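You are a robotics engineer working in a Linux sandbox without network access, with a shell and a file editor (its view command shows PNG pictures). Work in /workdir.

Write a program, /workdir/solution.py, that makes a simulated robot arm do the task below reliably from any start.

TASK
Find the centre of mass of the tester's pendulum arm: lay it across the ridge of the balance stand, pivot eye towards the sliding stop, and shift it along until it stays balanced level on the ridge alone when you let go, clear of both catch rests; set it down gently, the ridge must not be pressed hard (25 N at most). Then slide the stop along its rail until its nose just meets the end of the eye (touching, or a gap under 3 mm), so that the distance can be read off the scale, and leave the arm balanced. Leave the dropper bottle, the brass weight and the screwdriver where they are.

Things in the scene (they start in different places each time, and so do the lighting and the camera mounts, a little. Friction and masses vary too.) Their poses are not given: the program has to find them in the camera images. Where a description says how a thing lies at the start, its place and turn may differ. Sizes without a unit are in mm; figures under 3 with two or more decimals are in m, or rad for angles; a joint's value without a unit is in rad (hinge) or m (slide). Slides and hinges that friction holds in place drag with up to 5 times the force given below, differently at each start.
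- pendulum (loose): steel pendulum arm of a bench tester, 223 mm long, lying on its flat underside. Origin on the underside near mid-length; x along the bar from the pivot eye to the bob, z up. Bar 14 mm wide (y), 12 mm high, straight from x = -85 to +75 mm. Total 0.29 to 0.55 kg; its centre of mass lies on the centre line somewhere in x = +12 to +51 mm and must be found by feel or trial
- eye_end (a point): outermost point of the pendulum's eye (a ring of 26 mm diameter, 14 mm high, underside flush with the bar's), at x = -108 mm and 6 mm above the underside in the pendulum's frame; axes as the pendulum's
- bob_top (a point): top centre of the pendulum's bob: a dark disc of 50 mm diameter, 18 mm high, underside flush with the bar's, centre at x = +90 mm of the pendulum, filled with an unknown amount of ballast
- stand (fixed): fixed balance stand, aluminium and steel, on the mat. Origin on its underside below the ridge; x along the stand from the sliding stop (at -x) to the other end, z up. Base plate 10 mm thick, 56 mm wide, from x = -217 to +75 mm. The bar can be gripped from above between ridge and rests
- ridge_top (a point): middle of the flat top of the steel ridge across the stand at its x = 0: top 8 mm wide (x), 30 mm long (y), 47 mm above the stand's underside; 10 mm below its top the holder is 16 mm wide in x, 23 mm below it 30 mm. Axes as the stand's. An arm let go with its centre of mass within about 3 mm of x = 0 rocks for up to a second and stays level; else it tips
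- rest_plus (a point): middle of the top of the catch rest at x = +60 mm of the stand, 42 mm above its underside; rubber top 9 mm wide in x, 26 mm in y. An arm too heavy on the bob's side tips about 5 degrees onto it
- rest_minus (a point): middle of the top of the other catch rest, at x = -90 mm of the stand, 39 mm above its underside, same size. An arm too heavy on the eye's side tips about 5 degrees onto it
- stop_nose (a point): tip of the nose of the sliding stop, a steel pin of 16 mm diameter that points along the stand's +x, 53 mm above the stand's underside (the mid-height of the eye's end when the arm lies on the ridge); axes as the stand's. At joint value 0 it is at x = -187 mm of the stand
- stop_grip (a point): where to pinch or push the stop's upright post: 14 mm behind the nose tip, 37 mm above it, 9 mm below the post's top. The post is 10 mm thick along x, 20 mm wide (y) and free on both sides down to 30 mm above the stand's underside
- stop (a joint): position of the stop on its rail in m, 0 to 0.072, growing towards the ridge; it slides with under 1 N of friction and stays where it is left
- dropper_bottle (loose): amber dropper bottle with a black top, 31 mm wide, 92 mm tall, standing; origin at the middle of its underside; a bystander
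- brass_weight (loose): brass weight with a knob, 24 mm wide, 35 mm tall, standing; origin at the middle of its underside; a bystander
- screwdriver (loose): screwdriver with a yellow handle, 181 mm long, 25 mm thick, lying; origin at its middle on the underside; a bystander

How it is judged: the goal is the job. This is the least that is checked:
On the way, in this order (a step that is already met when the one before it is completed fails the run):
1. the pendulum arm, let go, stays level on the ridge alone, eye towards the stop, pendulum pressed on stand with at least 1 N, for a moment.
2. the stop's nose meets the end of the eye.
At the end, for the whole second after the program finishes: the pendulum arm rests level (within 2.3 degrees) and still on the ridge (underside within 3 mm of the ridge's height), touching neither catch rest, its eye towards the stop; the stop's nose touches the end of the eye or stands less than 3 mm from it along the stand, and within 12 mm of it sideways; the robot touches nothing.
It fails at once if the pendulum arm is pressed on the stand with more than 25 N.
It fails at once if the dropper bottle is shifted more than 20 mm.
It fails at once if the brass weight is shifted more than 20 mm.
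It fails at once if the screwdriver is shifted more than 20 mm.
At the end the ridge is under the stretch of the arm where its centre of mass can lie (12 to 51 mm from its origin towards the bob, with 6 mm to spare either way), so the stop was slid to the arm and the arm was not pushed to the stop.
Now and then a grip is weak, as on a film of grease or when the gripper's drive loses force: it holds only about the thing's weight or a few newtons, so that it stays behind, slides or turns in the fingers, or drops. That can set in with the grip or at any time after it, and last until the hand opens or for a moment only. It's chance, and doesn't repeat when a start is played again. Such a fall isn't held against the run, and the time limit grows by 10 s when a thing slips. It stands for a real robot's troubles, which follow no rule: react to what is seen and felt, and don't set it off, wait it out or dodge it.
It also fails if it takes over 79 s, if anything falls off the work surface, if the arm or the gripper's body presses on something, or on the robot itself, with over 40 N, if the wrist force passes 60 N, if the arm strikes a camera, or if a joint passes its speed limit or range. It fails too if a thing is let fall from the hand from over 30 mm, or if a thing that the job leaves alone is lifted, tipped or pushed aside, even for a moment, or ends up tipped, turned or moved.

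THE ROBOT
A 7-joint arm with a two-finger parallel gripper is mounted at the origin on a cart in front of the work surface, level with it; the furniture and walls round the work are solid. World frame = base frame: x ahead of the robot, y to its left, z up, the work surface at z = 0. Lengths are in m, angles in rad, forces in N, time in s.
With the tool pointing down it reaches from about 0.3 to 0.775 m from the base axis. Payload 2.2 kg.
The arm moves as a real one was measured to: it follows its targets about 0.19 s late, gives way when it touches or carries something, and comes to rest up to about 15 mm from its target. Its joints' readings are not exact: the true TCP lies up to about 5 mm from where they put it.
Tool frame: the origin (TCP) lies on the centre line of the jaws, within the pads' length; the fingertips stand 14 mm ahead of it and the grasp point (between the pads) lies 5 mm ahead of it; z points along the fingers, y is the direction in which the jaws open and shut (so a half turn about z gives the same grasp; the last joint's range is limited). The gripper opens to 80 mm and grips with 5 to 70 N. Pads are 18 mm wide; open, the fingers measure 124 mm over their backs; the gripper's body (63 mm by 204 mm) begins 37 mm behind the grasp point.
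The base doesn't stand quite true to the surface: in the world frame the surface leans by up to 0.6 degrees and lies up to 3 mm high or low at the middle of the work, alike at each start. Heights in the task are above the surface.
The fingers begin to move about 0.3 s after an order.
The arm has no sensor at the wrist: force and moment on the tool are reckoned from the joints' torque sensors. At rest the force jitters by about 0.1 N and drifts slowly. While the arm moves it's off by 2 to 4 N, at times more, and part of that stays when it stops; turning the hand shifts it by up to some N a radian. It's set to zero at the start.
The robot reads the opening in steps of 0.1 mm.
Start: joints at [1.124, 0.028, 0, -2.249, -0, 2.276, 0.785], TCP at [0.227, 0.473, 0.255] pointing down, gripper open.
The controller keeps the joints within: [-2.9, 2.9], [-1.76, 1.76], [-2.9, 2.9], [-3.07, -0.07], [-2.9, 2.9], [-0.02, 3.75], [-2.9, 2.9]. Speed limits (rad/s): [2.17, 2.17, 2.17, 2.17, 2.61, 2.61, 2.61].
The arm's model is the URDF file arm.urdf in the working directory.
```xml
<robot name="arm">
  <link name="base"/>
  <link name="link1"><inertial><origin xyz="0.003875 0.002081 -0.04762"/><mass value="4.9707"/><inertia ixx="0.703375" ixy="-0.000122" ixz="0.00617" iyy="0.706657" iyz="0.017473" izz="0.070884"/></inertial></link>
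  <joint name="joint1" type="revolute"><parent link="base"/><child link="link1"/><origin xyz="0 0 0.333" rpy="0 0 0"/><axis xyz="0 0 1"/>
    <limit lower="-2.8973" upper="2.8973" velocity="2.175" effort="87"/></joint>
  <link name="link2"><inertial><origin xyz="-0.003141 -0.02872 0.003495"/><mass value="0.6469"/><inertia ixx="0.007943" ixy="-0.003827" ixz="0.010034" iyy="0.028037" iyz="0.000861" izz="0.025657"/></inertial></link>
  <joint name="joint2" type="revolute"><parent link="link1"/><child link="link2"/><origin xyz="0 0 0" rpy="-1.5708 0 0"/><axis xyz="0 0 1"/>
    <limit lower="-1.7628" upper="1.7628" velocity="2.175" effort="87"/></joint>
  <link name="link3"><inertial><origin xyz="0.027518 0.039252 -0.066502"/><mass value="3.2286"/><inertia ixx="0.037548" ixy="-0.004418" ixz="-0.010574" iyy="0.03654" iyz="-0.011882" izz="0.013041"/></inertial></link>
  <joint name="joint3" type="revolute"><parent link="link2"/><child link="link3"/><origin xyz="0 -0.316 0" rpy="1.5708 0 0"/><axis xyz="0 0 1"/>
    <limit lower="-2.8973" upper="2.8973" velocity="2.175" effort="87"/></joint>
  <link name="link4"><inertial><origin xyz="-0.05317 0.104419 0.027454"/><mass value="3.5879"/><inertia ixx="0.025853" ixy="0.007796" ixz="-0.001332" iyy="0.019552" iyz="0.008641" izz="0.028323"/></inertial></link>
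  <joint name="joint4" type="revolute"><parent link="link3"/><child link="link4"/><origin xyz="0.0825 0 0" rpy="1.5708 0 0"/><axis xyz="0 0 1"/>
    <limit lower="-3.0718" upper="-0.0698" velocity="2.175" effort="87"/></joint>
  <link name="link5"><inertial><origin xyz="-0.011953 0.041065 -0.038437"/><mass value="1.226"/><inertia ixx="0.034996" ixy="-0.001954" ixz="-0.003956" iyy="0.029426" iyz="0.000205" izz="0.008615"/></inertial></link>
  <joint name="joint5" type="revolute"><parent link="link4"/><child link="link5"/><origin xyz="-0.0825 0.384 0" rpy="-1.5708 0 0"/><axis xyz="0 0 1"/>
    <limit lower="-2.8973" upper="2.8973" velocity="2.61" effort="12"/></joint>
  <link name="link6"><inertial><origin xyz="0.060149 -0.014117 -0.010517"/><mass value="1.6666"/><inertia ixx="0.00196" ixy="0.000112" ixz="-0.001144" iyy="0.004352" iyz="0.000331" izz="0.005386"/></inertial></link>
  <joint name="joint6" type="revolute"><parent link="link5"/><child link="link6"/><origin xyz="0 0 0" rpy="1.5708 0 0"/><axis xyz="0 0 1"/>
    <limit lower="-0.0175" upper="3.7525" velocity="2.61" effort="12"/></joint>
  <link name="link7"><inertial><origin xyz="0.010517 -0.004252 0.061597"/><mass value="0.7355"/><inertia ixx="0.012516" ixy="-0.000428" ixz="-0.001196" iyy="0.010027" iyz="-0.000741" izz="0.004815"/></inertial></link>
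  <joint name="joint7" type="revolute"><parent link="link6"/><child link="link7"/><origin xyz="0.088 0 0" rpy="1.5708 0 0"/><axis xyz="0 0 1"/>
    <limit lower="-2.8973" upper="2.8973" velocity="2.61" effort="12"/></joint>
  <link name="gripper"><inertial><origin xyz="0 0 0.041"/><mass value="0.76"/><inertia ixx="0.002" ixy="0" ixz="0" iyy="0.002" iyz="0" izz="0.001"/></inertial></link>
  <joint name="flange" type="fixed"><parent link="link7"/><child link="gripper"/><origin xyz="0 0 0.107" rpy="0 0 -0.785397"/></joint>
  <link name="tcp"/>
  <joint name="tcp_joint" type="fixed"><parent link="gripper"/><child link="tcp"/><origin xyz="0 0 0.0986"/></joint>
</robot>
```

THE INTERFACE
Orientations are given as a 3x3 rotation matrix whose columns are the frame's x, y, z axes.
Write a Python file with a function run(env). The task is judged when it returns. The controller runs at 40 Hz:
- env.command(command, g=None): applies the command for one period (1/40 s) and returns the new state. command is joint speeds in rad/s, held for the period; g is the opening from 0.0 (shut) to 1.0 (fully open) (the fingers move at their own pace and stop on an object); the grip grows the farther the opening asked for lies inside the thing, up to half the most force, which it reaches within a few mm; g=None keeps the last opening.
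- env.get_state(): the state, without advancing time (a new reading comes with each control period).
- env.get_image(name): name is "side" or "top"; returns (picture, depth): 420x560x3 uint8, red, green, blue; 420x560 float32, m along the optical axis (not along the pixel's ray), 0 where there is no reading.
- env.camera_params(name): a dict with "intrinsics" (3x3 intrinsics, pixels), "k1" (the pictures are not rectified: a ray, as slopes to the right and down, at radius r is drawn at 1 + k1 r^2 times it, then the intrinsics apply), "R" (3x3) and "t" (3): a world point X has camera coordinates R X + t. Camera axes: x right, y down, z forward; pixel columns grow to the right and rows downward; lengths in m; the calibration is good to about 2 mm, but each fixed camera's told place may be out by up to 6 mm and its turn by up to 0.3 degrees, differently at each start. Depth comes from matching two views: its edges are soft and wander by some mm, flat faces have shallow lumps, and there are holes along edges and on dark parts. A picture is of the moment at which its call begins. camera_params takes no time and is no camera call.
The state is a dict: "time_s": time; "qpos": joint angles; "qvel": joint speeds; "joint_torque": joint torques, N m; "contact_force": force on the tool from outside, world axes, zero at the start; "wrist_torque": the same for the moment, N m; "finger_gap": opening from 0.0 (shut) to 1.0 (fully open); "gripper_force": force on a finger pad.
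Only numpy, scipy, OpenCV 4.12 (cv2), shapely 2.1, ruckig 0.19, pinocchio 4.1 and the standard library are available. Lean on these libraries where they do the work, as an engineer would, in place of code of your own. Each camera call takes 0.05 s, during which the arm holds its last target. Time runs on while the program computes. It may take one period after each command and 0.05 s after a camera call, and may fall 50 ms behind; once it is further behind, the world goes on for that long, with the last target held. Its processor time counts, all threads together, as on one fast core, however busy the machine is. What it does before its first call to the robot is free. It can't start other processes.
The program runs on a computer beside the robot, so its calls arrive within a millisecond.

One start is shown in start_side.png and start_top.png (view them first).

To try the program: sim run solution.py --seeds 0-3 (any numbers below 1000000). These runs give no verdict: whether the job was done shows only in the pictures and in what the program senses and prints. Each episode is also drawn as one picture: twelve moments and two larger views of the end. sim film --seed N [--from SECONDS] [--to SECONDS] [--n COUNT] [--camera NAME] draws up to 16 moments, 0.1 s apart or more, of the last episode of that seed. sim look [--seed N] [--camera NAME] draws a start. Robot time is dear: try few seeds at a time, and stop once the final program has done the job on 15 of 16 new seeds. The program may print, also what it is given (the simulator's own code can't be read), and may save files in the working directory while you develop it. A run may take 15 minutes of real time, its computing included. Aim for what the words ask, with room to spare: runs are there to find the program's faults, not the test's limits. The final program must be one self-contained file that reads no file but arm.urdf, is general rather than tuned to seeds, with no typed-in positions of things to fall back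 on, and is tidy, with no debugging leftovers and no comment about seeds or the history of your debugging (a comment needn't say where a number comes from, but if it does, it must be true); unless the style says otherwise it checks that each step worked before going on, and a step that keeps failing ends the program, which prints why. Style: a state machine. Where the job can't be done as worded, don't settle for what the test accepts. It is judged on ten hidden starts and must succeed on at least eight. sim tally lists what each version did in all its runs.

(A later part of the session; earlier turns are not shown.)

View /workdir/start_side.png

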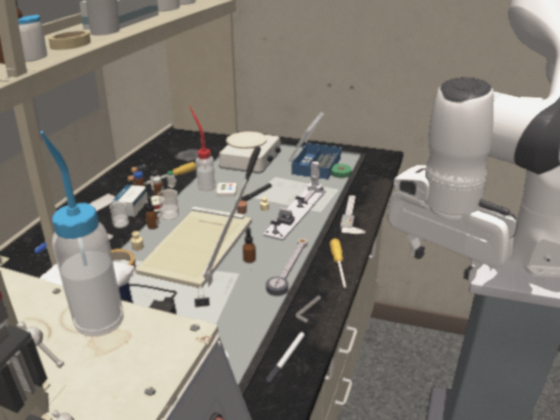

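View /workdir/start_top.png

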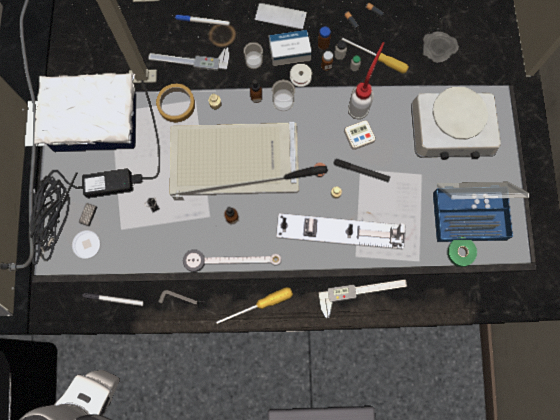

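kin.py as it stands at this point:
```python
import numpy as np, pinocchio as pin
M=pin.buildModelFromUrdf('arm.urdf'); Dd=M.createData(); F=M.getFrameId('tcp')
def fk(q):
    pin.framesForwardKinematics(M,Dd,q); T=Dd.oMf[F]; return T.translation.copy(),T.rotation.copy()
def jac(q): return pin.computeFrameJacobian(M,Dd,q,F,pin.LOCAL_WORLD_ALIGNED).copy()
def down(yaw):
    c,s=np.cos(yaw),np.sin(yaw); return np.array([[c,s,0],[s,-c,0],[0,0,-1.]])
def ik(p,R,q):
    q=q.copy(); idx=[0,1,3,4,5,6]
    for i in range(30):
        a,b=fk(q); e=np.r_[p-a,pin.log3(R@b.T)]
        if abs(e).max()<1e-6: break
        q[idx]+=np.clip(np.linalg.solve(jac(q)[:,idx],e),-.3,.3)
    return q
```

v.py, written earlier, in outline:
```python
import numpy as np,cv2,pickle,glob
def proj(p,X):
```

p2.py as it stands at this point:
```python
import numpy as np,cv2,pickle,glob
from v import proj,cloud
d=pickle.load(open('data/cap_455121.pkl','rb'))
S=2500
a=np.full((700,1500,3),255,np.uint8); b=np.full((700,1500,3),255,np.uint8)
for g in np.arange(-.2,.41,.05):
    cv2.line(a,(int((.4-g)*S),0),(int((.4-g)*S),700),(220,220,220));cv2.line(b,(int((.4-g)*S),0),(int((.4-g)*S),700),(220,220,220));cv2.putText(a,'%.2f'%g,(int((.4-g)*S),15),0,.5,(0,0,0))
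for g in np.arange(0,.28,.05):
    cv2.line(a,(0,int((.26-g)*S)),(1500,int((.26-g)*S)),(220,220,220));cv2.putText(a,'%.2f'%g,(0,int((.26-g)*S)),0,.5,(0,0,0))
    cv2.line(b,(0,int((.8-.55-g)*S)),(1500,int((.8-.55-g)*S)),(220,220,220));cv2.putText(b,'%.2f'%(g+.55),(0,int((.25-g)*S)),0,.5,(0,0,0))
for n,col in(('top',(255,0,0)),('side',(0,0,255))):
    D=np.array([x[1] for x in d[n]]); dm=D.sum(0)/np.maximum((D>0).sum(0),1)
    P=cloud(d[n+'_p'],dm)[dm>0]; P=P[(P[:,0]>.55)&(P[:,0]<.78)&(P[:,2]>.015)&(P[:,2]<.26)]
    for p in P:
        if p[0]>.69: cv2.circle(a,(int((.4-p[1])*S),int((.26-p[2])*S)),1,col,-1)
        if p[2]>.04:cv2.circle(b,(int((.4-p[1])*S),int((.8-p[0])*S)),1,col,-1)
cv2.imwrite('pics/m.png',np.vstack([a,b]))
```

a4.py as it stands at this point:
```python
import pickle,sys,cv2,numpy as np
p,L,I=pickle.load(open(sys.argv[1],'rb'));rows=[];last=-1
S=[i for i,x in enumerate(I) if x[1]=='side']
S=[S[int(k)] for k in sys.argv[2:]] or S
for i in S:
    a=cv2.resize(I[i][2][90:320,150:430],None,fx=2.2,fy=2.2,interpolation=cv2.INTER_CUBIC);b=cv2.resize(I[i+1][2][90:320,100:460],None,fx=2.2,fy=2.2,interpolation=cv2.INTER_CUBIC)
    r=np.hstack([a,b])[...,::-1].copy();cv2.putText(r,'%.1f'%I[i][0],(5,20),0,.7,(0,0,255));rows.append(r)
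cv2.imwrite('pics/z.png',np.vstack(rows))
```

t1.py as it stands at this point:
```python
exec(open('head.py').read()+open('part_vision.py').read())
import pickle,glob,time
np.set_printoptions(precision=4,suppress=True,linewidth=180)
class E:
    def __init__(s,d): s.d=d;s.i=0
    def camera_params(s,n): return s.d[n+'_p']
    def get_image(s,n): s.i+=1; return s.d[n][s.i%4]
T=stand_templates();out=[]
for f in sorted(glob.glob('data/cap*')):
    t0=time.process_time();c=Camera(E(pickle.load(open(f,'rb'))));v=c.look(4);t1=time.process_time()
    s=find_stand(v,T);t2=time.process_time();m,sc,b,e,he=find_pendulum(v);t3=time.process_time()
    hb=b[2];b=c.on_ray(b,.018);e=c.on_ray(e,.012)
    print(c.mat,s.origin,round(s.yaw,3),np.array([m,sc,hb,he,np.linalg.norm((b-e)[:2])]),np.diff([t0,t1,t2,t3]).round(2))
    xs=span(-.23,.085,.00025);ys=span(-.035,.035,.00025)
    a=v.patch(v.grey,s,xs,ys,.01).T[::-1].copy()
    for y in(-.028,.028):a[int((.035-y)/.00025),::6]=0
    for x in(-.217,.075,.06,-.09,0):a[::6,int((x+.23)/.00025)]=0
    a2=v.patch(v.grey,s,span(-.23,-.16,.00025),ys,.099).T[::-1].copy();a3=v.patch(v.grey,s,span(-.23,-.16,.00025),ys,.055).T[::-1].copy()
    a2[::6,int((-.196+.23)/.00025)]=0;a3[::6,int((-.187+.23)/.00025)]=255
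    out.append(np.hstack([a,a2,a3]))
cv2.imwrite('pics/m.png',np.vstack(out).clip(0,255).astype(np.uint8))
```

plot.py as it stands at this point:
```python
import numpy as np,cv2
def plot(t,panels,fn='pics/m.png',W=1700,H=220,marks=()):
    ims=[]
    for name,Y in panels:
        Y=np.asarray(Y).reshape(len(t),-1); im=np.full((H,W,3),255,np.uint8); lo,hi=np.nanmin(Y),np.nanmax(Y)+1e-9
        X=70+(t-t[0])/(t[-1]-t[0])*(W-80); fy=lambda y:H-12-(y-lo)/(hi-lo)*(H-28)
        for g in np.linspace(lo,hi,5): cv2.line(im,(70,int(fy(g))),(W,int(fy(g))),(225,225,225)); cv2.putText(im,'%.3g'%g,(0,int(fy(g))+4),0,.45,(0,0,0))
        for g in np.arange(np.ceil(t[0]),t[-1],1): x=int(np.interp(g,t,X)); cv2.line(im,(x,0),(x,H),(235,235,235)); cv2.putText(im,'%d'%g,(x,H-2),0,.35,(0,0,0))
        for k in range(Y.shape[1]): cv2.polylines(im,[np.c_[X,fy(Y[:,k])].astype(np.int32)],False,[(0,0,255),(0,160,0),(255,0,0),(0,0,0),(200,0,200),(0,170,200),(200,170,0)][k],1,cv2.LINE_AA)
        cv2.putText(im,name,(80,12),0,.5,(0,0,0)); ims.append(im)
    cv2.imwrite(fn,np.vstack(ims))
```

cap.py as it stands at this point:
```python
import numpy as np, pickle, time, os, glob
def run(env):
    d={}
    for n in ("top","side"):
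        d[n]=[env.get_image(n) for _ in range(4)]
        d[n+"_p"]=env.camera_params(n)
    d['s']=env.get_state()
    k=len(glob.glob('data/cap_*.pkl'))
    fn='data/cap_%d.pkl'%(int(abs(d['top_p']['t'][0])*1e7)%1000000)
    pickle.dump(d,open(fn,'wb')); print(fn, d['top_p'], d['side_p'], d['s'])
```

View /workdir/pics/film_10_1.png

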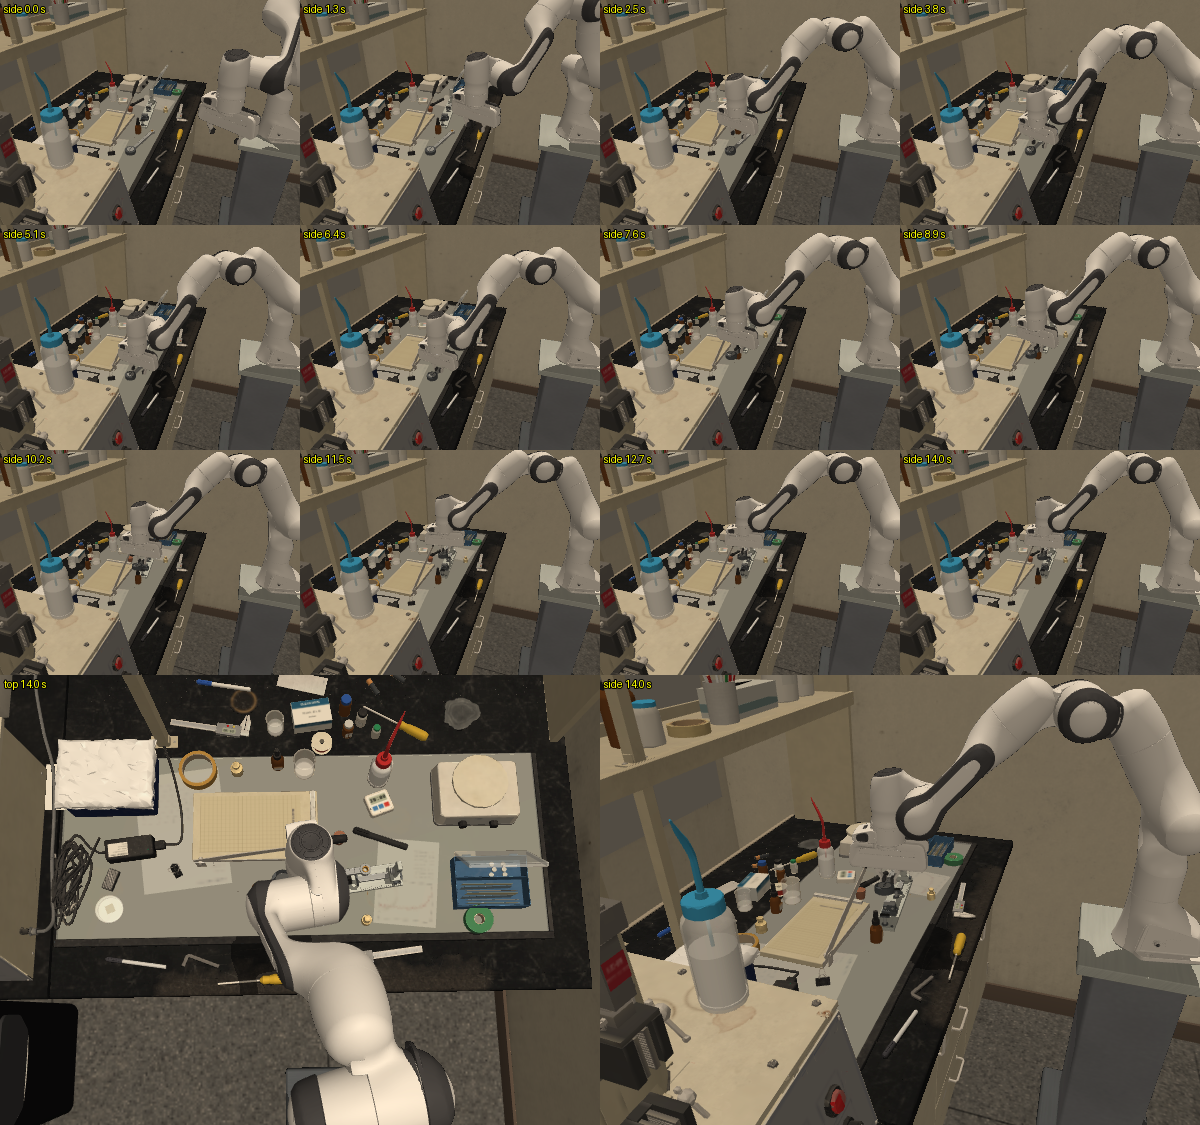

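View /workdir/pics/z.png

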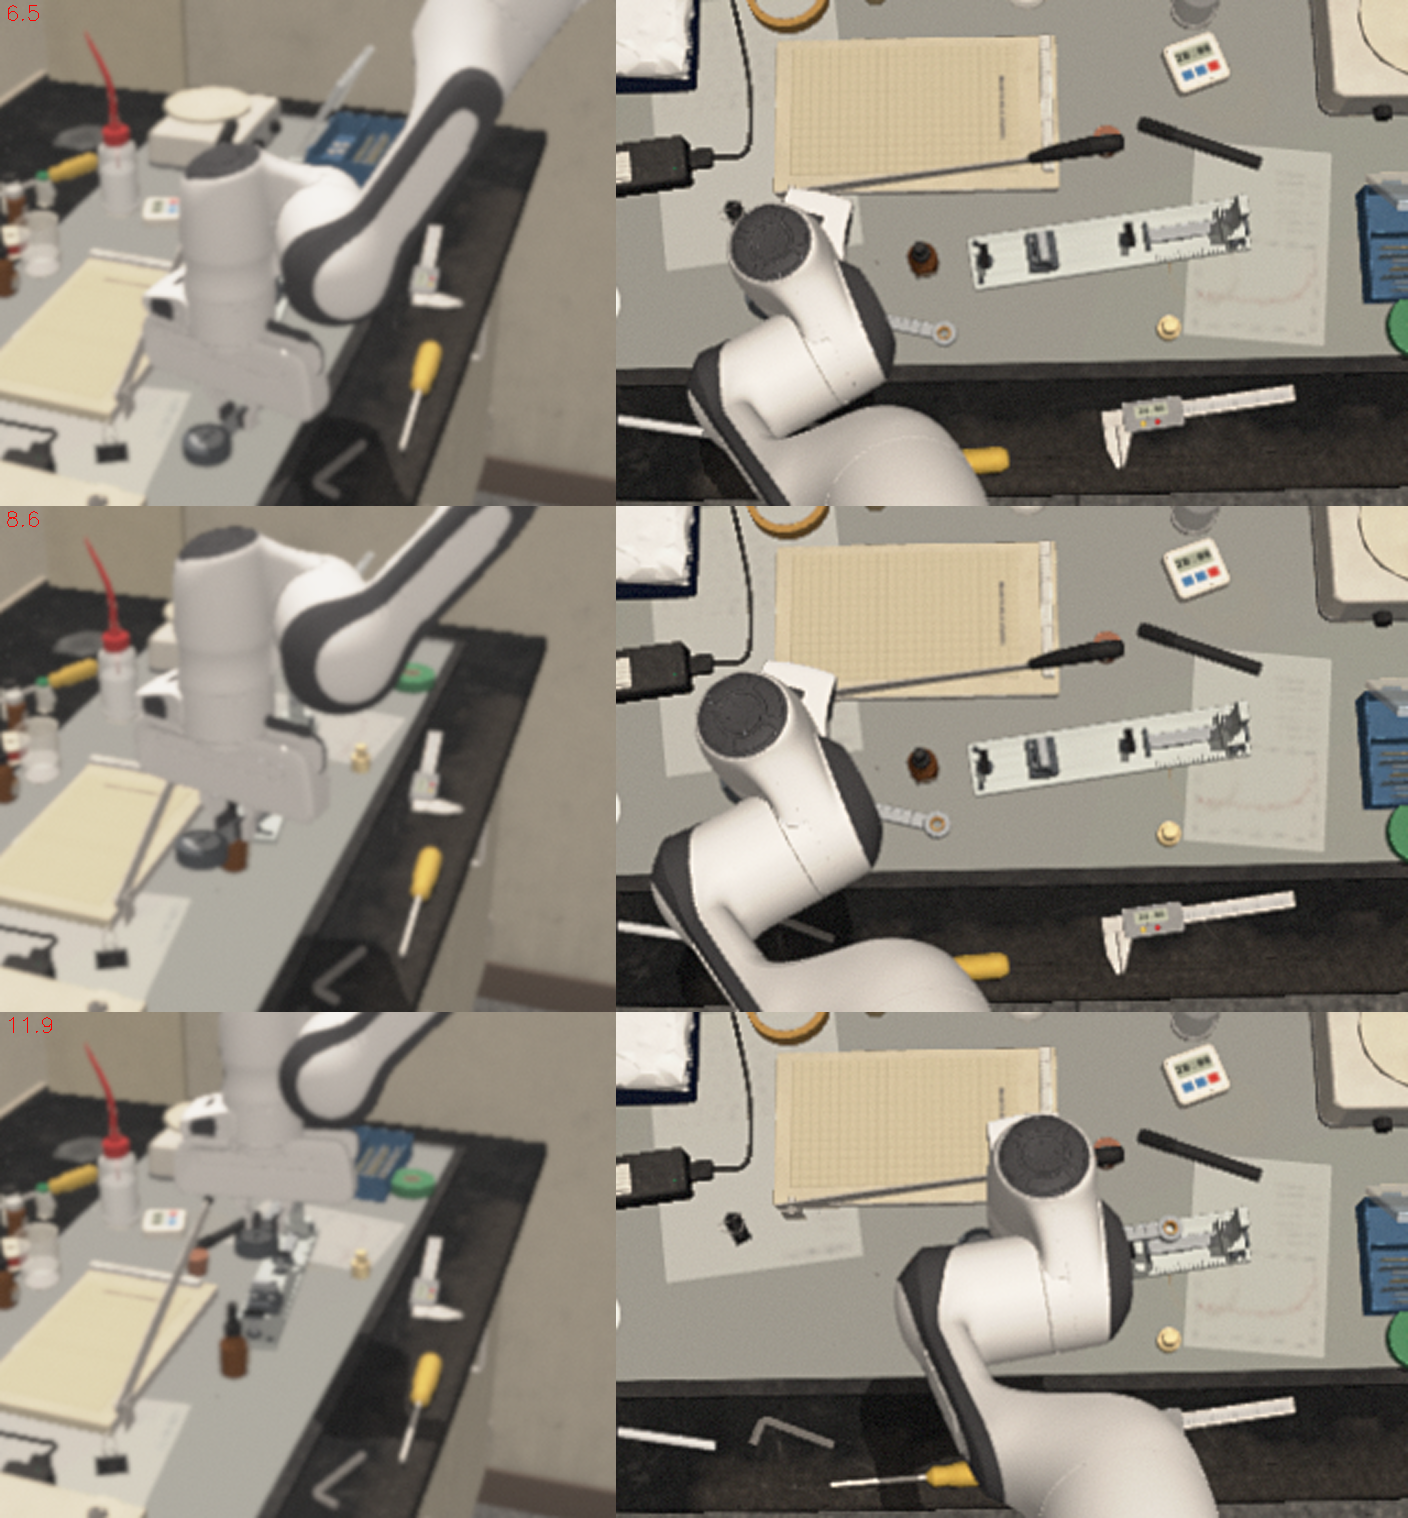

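```bash
cd /workdir; cat > a5.py <<'E'
import pickle,numpy as np
from kin import *
from v import *
np.set_printoptions(precision=3,suppress=True,linewidth=180)
p,L,I=pickle.load(open('data/e2_455121.pkl','rb'))
g=lambda k:np.array([l[0][k] for l in L]);t=g('time_s');F=g('contact_force');T=g('wrist_torque');q=g('qpos')
for a,b,c in((4.0,4.25,4.53),(11.6,12.25,13)):
    k=(t>a)&(t<b);F0=F[k].mean(0);T0=T[k].mean(0)
    for i in np.where((t>b)&(t<c))[0]:print(round(t[i],2),F[i]-F0,T[i]-T0,fk(q[i])[0],L[i][0]['gripper_force'])
d=pickle.load(open('data/cap_455121.pkl','rb'))
a=np.mean([x[0] for x in d['top']],0).astype(np.uint8);b=np.mean([x[0] for x in d['side']],0).astype(np.uint8)
A=cv2.resize(a[130:200,165:345],None,fx=8,fy=8,interpolation=cv2.INTER_CUBIC);B=cv2.resize(b[130:290,160:340],None,fx=8,fy=8,interpolation=cv2.INTER_CUBIC)
for y in np.arange(.04,.38,.02):
    X=np.array([.706,y,.205-(y-.04)*.5])
    for im,n,o in((A,'top',(165,130)),(B,'side',(160,130))):
        u=((proj(d[n+'_p'],X)-o+.5)*8).astype(int);cv2.circle(im,tuple(u),3,(255,0,0),-1);cv2.putText(im,'%.2f'%y,tuple(u+[8,-8]),0,.45,(255,0,0))
cv2.imwrite('pics/z.png',np.vstack([A,B])[...,::-1])
E
python a5.py
```

View /workdir/pics/z.png

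```text
4.26 [-0.005 -0.278  0.033] [-0.007 -0.011 -0.021] [0.599 0.331 0.024] 0.0
4.28 [-1.951 -0.983  4.878] [-0.223  0.133 -0.024] [0.599 0.331 0.024] 3.285411603301327
4.31 [-2.507 -1.515  1.585] [-0.271  0.462 -0.019] [0.599 0.331 0.024] 0.6806578173581102
4.33 [-0.204  0.115  0.225] [0.036 0.013 0.032] [0.599 0.331 0.024] 0.0
4.36 [-2.35  -0.407  3.065] [-0.134  0.327  0.004] [0.599 0.331 0.024] 1.9376904656928673
4.38 [-3.113 -1.484  3.04 ] [-0.371  0.494 -0.038] [0.599 0.331 0.024] 1.485293359737625
4.41 [-2.182 -0.704  4.147] [-0.155  0.211  0.034] [0.599 0.331 0.024] 2.420375254805549
4.43 [-2.194 -1.124  3.674] [-0.26   0.294 -0.003] [0.599 0.331 0.023] 1.8508993693103548
4.46 [-2.605 -1.203  5.038] [-0.272  0.268 -0.006] [0.599 0.331 0.023] 2.7306070624035783
4.48 [-2.45  -1.146  4.253] [-0.263  0.308 -0.009] [0.599 0.331 0.023] 2.1926298663311172
4.51 [-4.209 -2.016  3.468] [-0.43   0.676 -0.053] [0.6   0.331 0.024] 2.0623634445655625
12.26 [-0.251 -0.247  1.211] [ 0.02  -0.002  0.018] [0.644 0.107 0.14 ] 35.000383257865906
12.28 [-0.35  -0.274  1.258] [0.06  0.017 0.031] [0.644 0.107 0.14 ] 34.99926209449768
12.31 [-0.185 -0.292  1.289] [ 0.088 -0.018  0.039] [0.645 0.107 0.138] 34.99977886676788
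12.33 [-4.417  2.618  7.755] [0.733 0.11  0.388] [0.645 0.107 0.137] 35.00006139278412
12.36 [-1.346  1.516  3.916] [ 0.411 -0.11   0.194] [0.645 0.107 0.137] 34.999807476997375
12.38 [-1.379  1.296  3.736] [ 0.393 -0.103  0.16 ] [0.645 0.107 0.136] 34.99975383281708
12.41 [-1.733  1.418  4.305] [ 0.414 -0.069  0.188] [0.646 0.108 0.136] 34.999703764915466
12.43 [-2.043  1.682  5.839] [ 0.548 -0.104  0.263] [0.646 0.108 0.136] 34.99977350234985
12.46 [-2.259  2.186  7.014] [ 0.589 -0.147  0.255] [0.646 0.108 0.135] 34.99975025653839
12.48 [-2.394  2.602  8.081] [ 0.63  -0.175  0.289] [0.646 0.108 0.135] 34.999735951423645
12.51 [-2.44   2.978  9.131] [ 0.722 -0.197  0.322] [0.646 0.108 0.135] 34.999802112579346
12.53 [-2.731  3.339  9.983] [ 0.769 -0.211  0.337] [0.646 0.108 0.135] 34.99979496002197
12.56 [-4.032  2.55  12.887] [ 0.684 -0.172  0.287] [0.646 0.109 0.134] 34.99977171421051
12.58 [-5.667  2.789 15.014] [ 0.688 -0.072  0.284] [0.646 0.109 0.134] 34.999812841415405
12.61 [-6.132  2.774 16.144] [ 0.715 -0.069  0.297] [0.647 0.109 0.134] 34.9997341632843
12.63 [-6.729  3.289 17.569] [ 0.793 -0.075  0.337] [0.647 0.109 0.133] 34.9997216463089
12.66 [-7.27   3.446 18.654] [ 0.813 -0.094  0.363] [0.647 0.109 0.133] 34.99974489212036
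```

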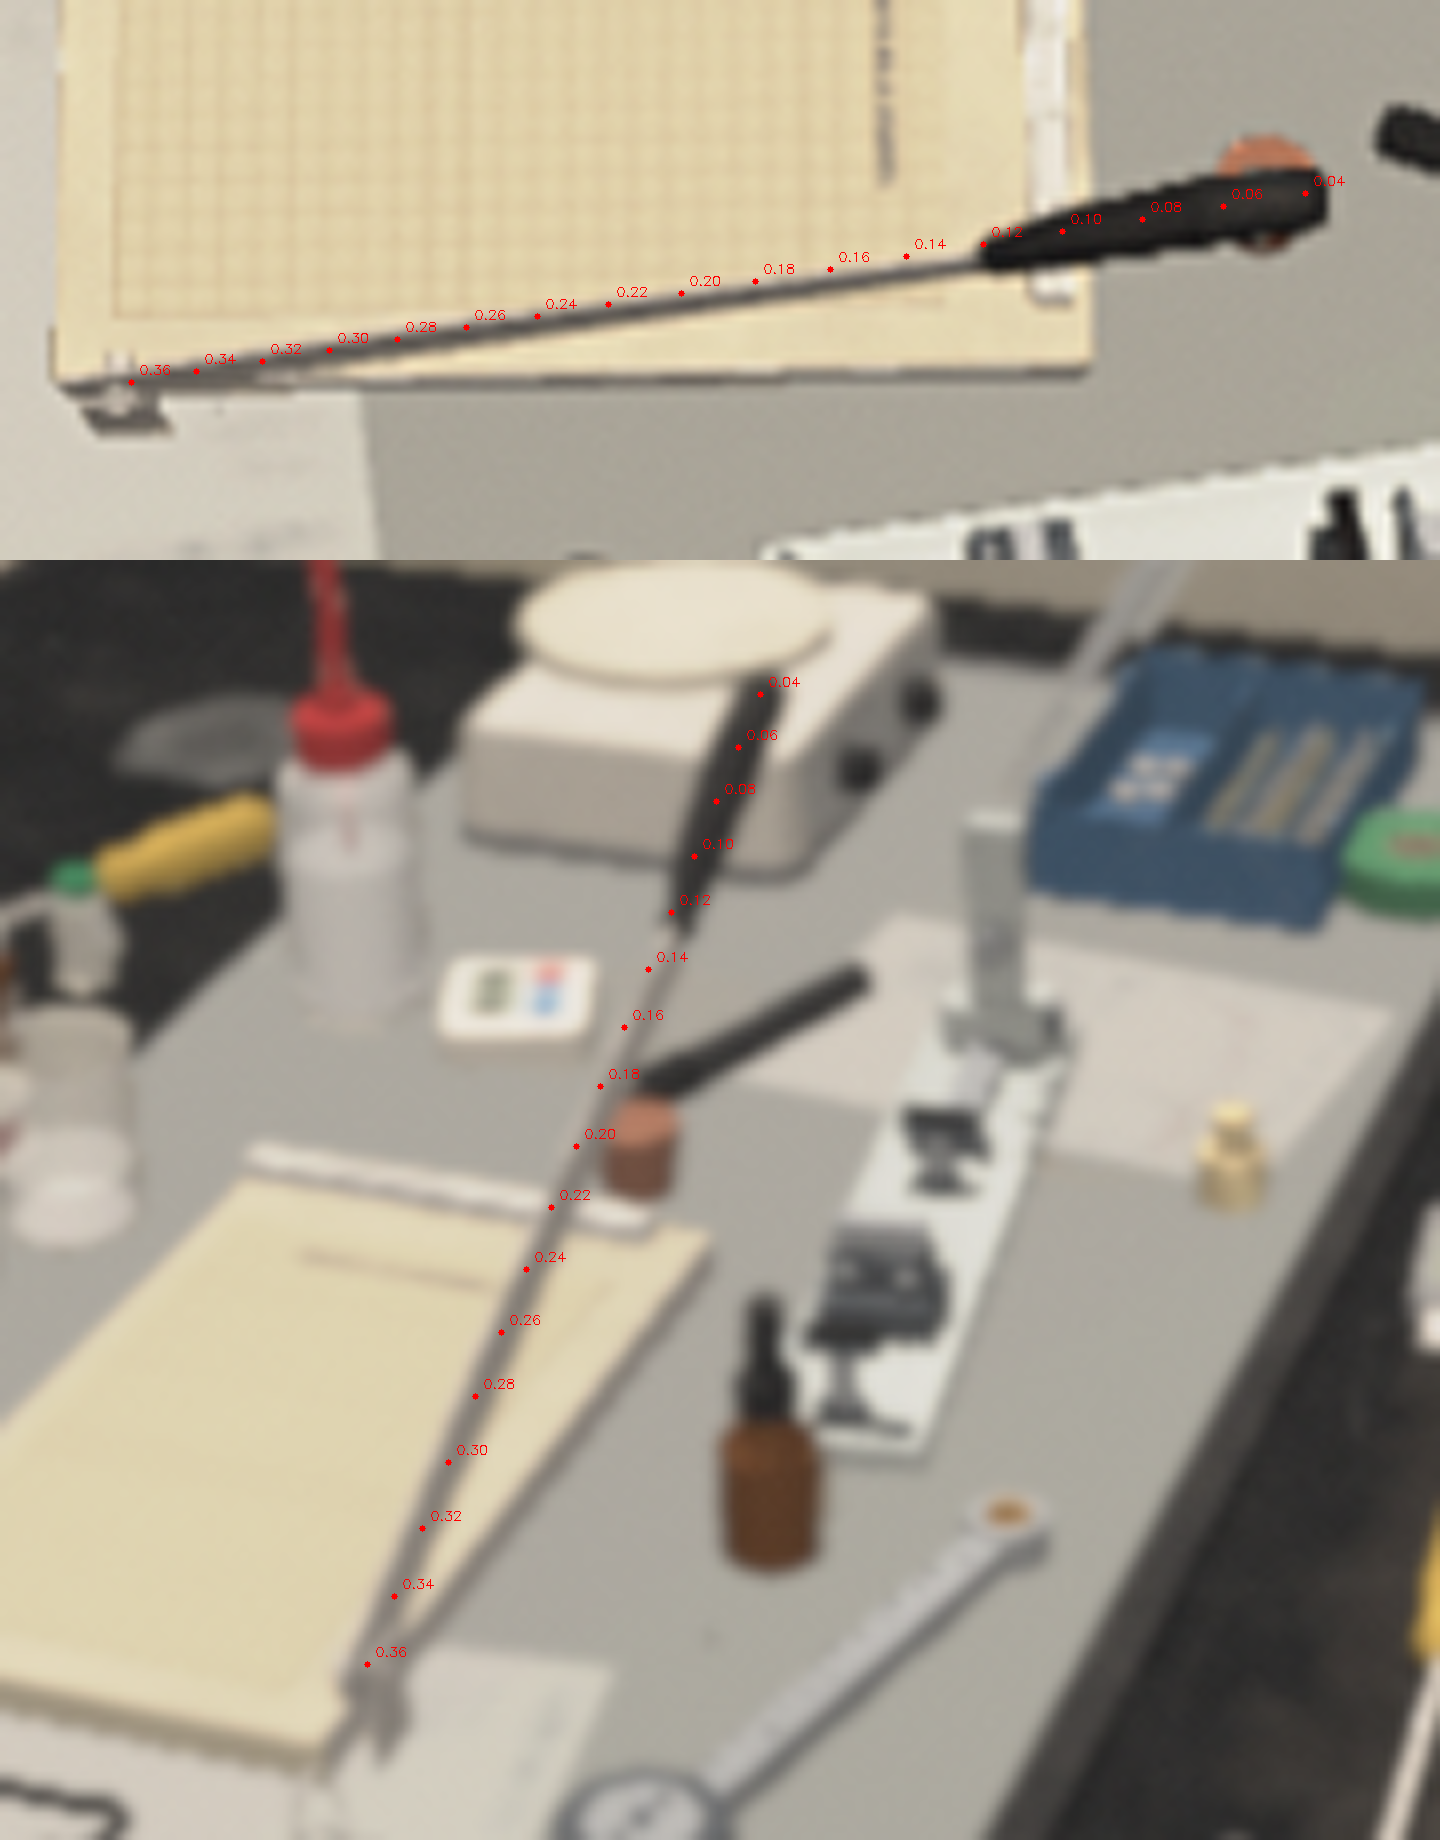

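```bash
cd /workdir; sed -i "s/print(fn, d\['top_p'\], d\['side_p'\], d\['s'\])/print(fn)/" cap.py; sim run cap.py --seeds 8-27 | grep -E "^seed|cap_" | paste - - | awk '{print $2,$NF}' | tr -d : > seeds.txt
cat >> seeds.txt <<'E'
0 data/cap_538489.pkl
1 data/cap_455121.pkl
2 data/cap_549692.pkl
3 data/cap_468501.pkl
4 data/cap_749326.pkl
5 data/cap_584949.pkl
6 data/cap_934120.pkl
7 data/cap_242043.pkl
E
sort -n seeds.txt -o seeds.txt
cat > t2.py <<'E'
exec(open('head.py').read()+open('part_vision.py').read())
import pickle
np.set_printoptions(precision=3,suppress=True,linewidth=180)
class E:
    def __init__(s,d): s.d=d;s.i=0
    def camera_params(s,n): return s.d[n+'_p']
    def get_image(s,n): s.i+=1; return s.d[n][s.i%4]
T=stand_templates();out=[]
for l in open('seeds.txt'):
    k,f=l.split();d=pickle.load(open(f,'rb'));c=Camera(E(d));v=c.look(4)
    s=find_stand(v,T);b,e=find_pendulum(v);P=pose_from(c,b,e,0,0)
    q=v.points[(v.height>.175)&(abs(v.points[...,0]-.71)<.05)&(abs(v.points[...,1]-.06)<.06)];bx=np.median(q[:,0])
    g=P.at(.0315)
    fp=max(P.at(.0315+a,-.102)[0] for a in(-.025,.025));fs=max(s.at(a,-.102)[0] for a in(-.025,.025))
    print(k,'P',g[:2],'%.0f'%np.degrees(P.yaw),'S',s.origin[:2],'%.0f'%np.degrees(s.yaw),'blade %.3f overlap pick %.0f place %.0f'%(bx,(fp-bx)*1e3,(fs-bx)*1e3),c.mat)
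    xs=span(.5,.76,.001)[::-1];ys=span(-.2,.42,.001)[::-1]
    im=cv2.remap(d['top'][0][0],c.project(WORLD.at(xs[:,None],ys[None],.015)).astype(np.float32),None,cv2.INTER_CUBIC)[...,::-1].copy()
    px=lambda p:np.c_[(.42-p[:,1])*1e3,(.76-p[:,0])*1e3].astype(np.int32)
    for F,x in((P,.0315),(s,0)):cv2.polylines(im,[px(F.at(x+np.array([-1,1,1,-1])*.0315,np.array([-1,-1,1,1])*.102))],True,(0,0,255))
    cv2.polylines(im,[px(np.array([[bx-.003,.37],[bx-.003,.035]]))],False,(255,0,0));cv2.putText(im,k,(5,20),0,.7,(0,255,0),2);out.append(cv2.resize(im,None,fx=.75,fy=.75))
cv2.imwrite('pics/m.png',np.vstack([np.hstack(out[i:i+4]) for i in range(0,28,4)]))
from kin import fk
p,L,I=pickle.load(open('data/e2_455121.pkl','rb'))
for l in L[-16:]:
    a,R=fk(l[0]['qpos']);print(a+R@[0,.074,-.032],a-R@[0,.074,.032])
E
python t2.py
```

View /workdir/pics/m.png

```text
0 P [0.569 0.387] 90 S [0.647 0.122] 81 blade 0.713 overlap pick -41 place 39 [-0.003  0.007  0.006]
1 P [0.599 0.331] 76 S [0.645 0.107] 98 blade 0.703 overlap pick 1 place 45 [-0.002  0.011  0.005]
2 P [0.586 0.34 ] 85 S [0.601 0.085] 83 blade 0.713 overlap pick -24 place -8 [0.001 0.01  0.004]
3 P [0.562 0.343] 88 S [0.623 0.072] 91 blade 0.707 overlap pick -42 place 19 [-0.002  0.003  0.01 ]
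4 P [0.629 0.268] 109 S [0.585 0.031] 83 blade 0.702 overlap pick 32 place -13 [-0.005  0.007  0.   ]
5 P [0.629 0.253] 70 S [0.631 0.015] 86 blade 0.707 overlap pick 27 place 28 [-0.     0.008  0.003]
6 P [0.581 0.348] 98 S [0.635 0.01 ] 88 blade 0.708 overlap pick -23 place 29 [-0.     0.004  0.004]
7 P [0.608 0.321] 93 S [0.604 0.052] 86 blade 0.710 overlap pick 1 place -2 [0.004 0.008 0.002]
8 P [0.63  0.251] 67 S [0.659 0.039] 95 blade 0.706 overlap pick 28 place 57 [-0.002  0.008  0.005]
9 P [0.591 0.395] 78 S [0.58  0.037] 95 blade 0.715 overlap pick -19 place -32 [-0.001  0.006  0.006]
10 P [0.567 0.357] 89 S [0.597 0.074] 84 blade 0.708 overlap pick -39 place -6 [-0.002  0.012  0.004]
11 P [0.551 0.284] 92 S [0.559 0.029] 82 blade 0.700 overlap pick -46 place -37 [-0.007  0.006  0.007]
12 P [0.6   0.352] 97 S [0.628 0.079] 84 blade 0.708 overlap pick -3 place 24 [-0.     0.01   0.002]
13 P [0.626 0.29 ] 110 S [0.589 0.04 ] 86 blade 0.712 overlap pick 18 place -19 [0.002 0.007 0.008]
14 P [0.582 0.272] 72 S [0.647 0.045] 96 blade 0.707 overlap pick -21 place 44 [-0.002  0.006  0.007]
15 P [0.595 0.315] 93 S [0.622 0.043] 82 blade 0.707 overlap pick -9 place 19 [-0.003  0.01   0.008]
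16 P [0.596 0.274] 71 S [0.626 0.094] 87 blade 0.704 overlap pick -3 place 25 [-0.001  0.003  0.013]
17 P [0.556 0.282] 90 S [0.635 0.019] 88 blade 0.704 overlap pick -46 place 35 [-0.002  0.007  0.005]
18 P [0.563 0.384] 95 S [0.594 0.019] 83 blade 0.709 overlap pick -42 place -11 [-0.004  0.009  0.   ]
19 P [0.613 0.273] 75 S [0.643 0.075] 83 blade 0.713 overlap pick 5 place 34 [ 0.002  0.009 -0.003]
20 P [0.59  0.368] 107 S [0.604 0.069] 91 blade 0.707 overlap pick -12 place -1 [-0.002  0.003  0.013]
21 P [0.594 0.337] 109 S [0.622 0.067] 92 blade 0.711 overlap pick -12 place 14 [0.002 0.011 0.013]
22 P [0.617 0.312] 73 S [0.638 0.068] 92 blade 0.705 overlap pick 16 place 35 [0.002 0.009 0.003]
23 P [0.608 0.265] 82 S [0.648 0.025] 83 blade 0.709 overlap pick 4 place 43 [0.001 0.008 0.005]
24 P [0.578 0.32 ] 109 S [0.649 0.078] 90 blade 0.702 overlap pick -20 place 48 [-0.002  0.01   0.009]
25 P [0.612 0.285] 60 S [0.606 0.068] 88 blade 0.702 overlap pick 11 place 7 [-0.001  0.005  0.002]
26 P [0.584 0.342] 76 S [0.608 0.062] 93 blade 0.702 overlap pick -13 place 10 [-0.005  0.009  0.007]
27 P [0.588 0.282] 93 S [0.615 0.023] 87 blade 0.711 overlap pick -19 place 7 [-0.003  0.003  0.009]
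[0.718 0.117 0.172] [0.571 0.097 0.171]
[0.718 0.117 0.171] [0.571 0.097 0.17 ]
[0.718 0.117 0.169] [0.571 0.097 0.169]
[0.718 0.117 0.169] [0.572 0.097 0.168]
[0.718 0.117 0.169] [0.572 0.097 0.168]
[0.719 0.118 0.168] [0.572 0.097 0.167]
[0.719 0.118 0.168] [0.572 0.097 0.167]
[0.719 0.118 0.168] [0.572 0.098 0.167]
[0.719 0.118 0.168] [0.572 0.098 0.167]
[0.719 0.118 0.168] [0.572 0.098 0.166]
[0.719 0.118 0.167] [0.572 0.098 0.166]
[0.719 0.119 0.167] [0.573 0.098 0.165]
[0.719 0.119 0.167] [0.573 0.098 0.165]
[0.719 0.119 0.166] [0.573 0.099 0.165]
[0.719 0.119 0.166] [0.573 0.099 0.164]
[0.72  0.119 0.166] [0.573 0.099 0.164]
```

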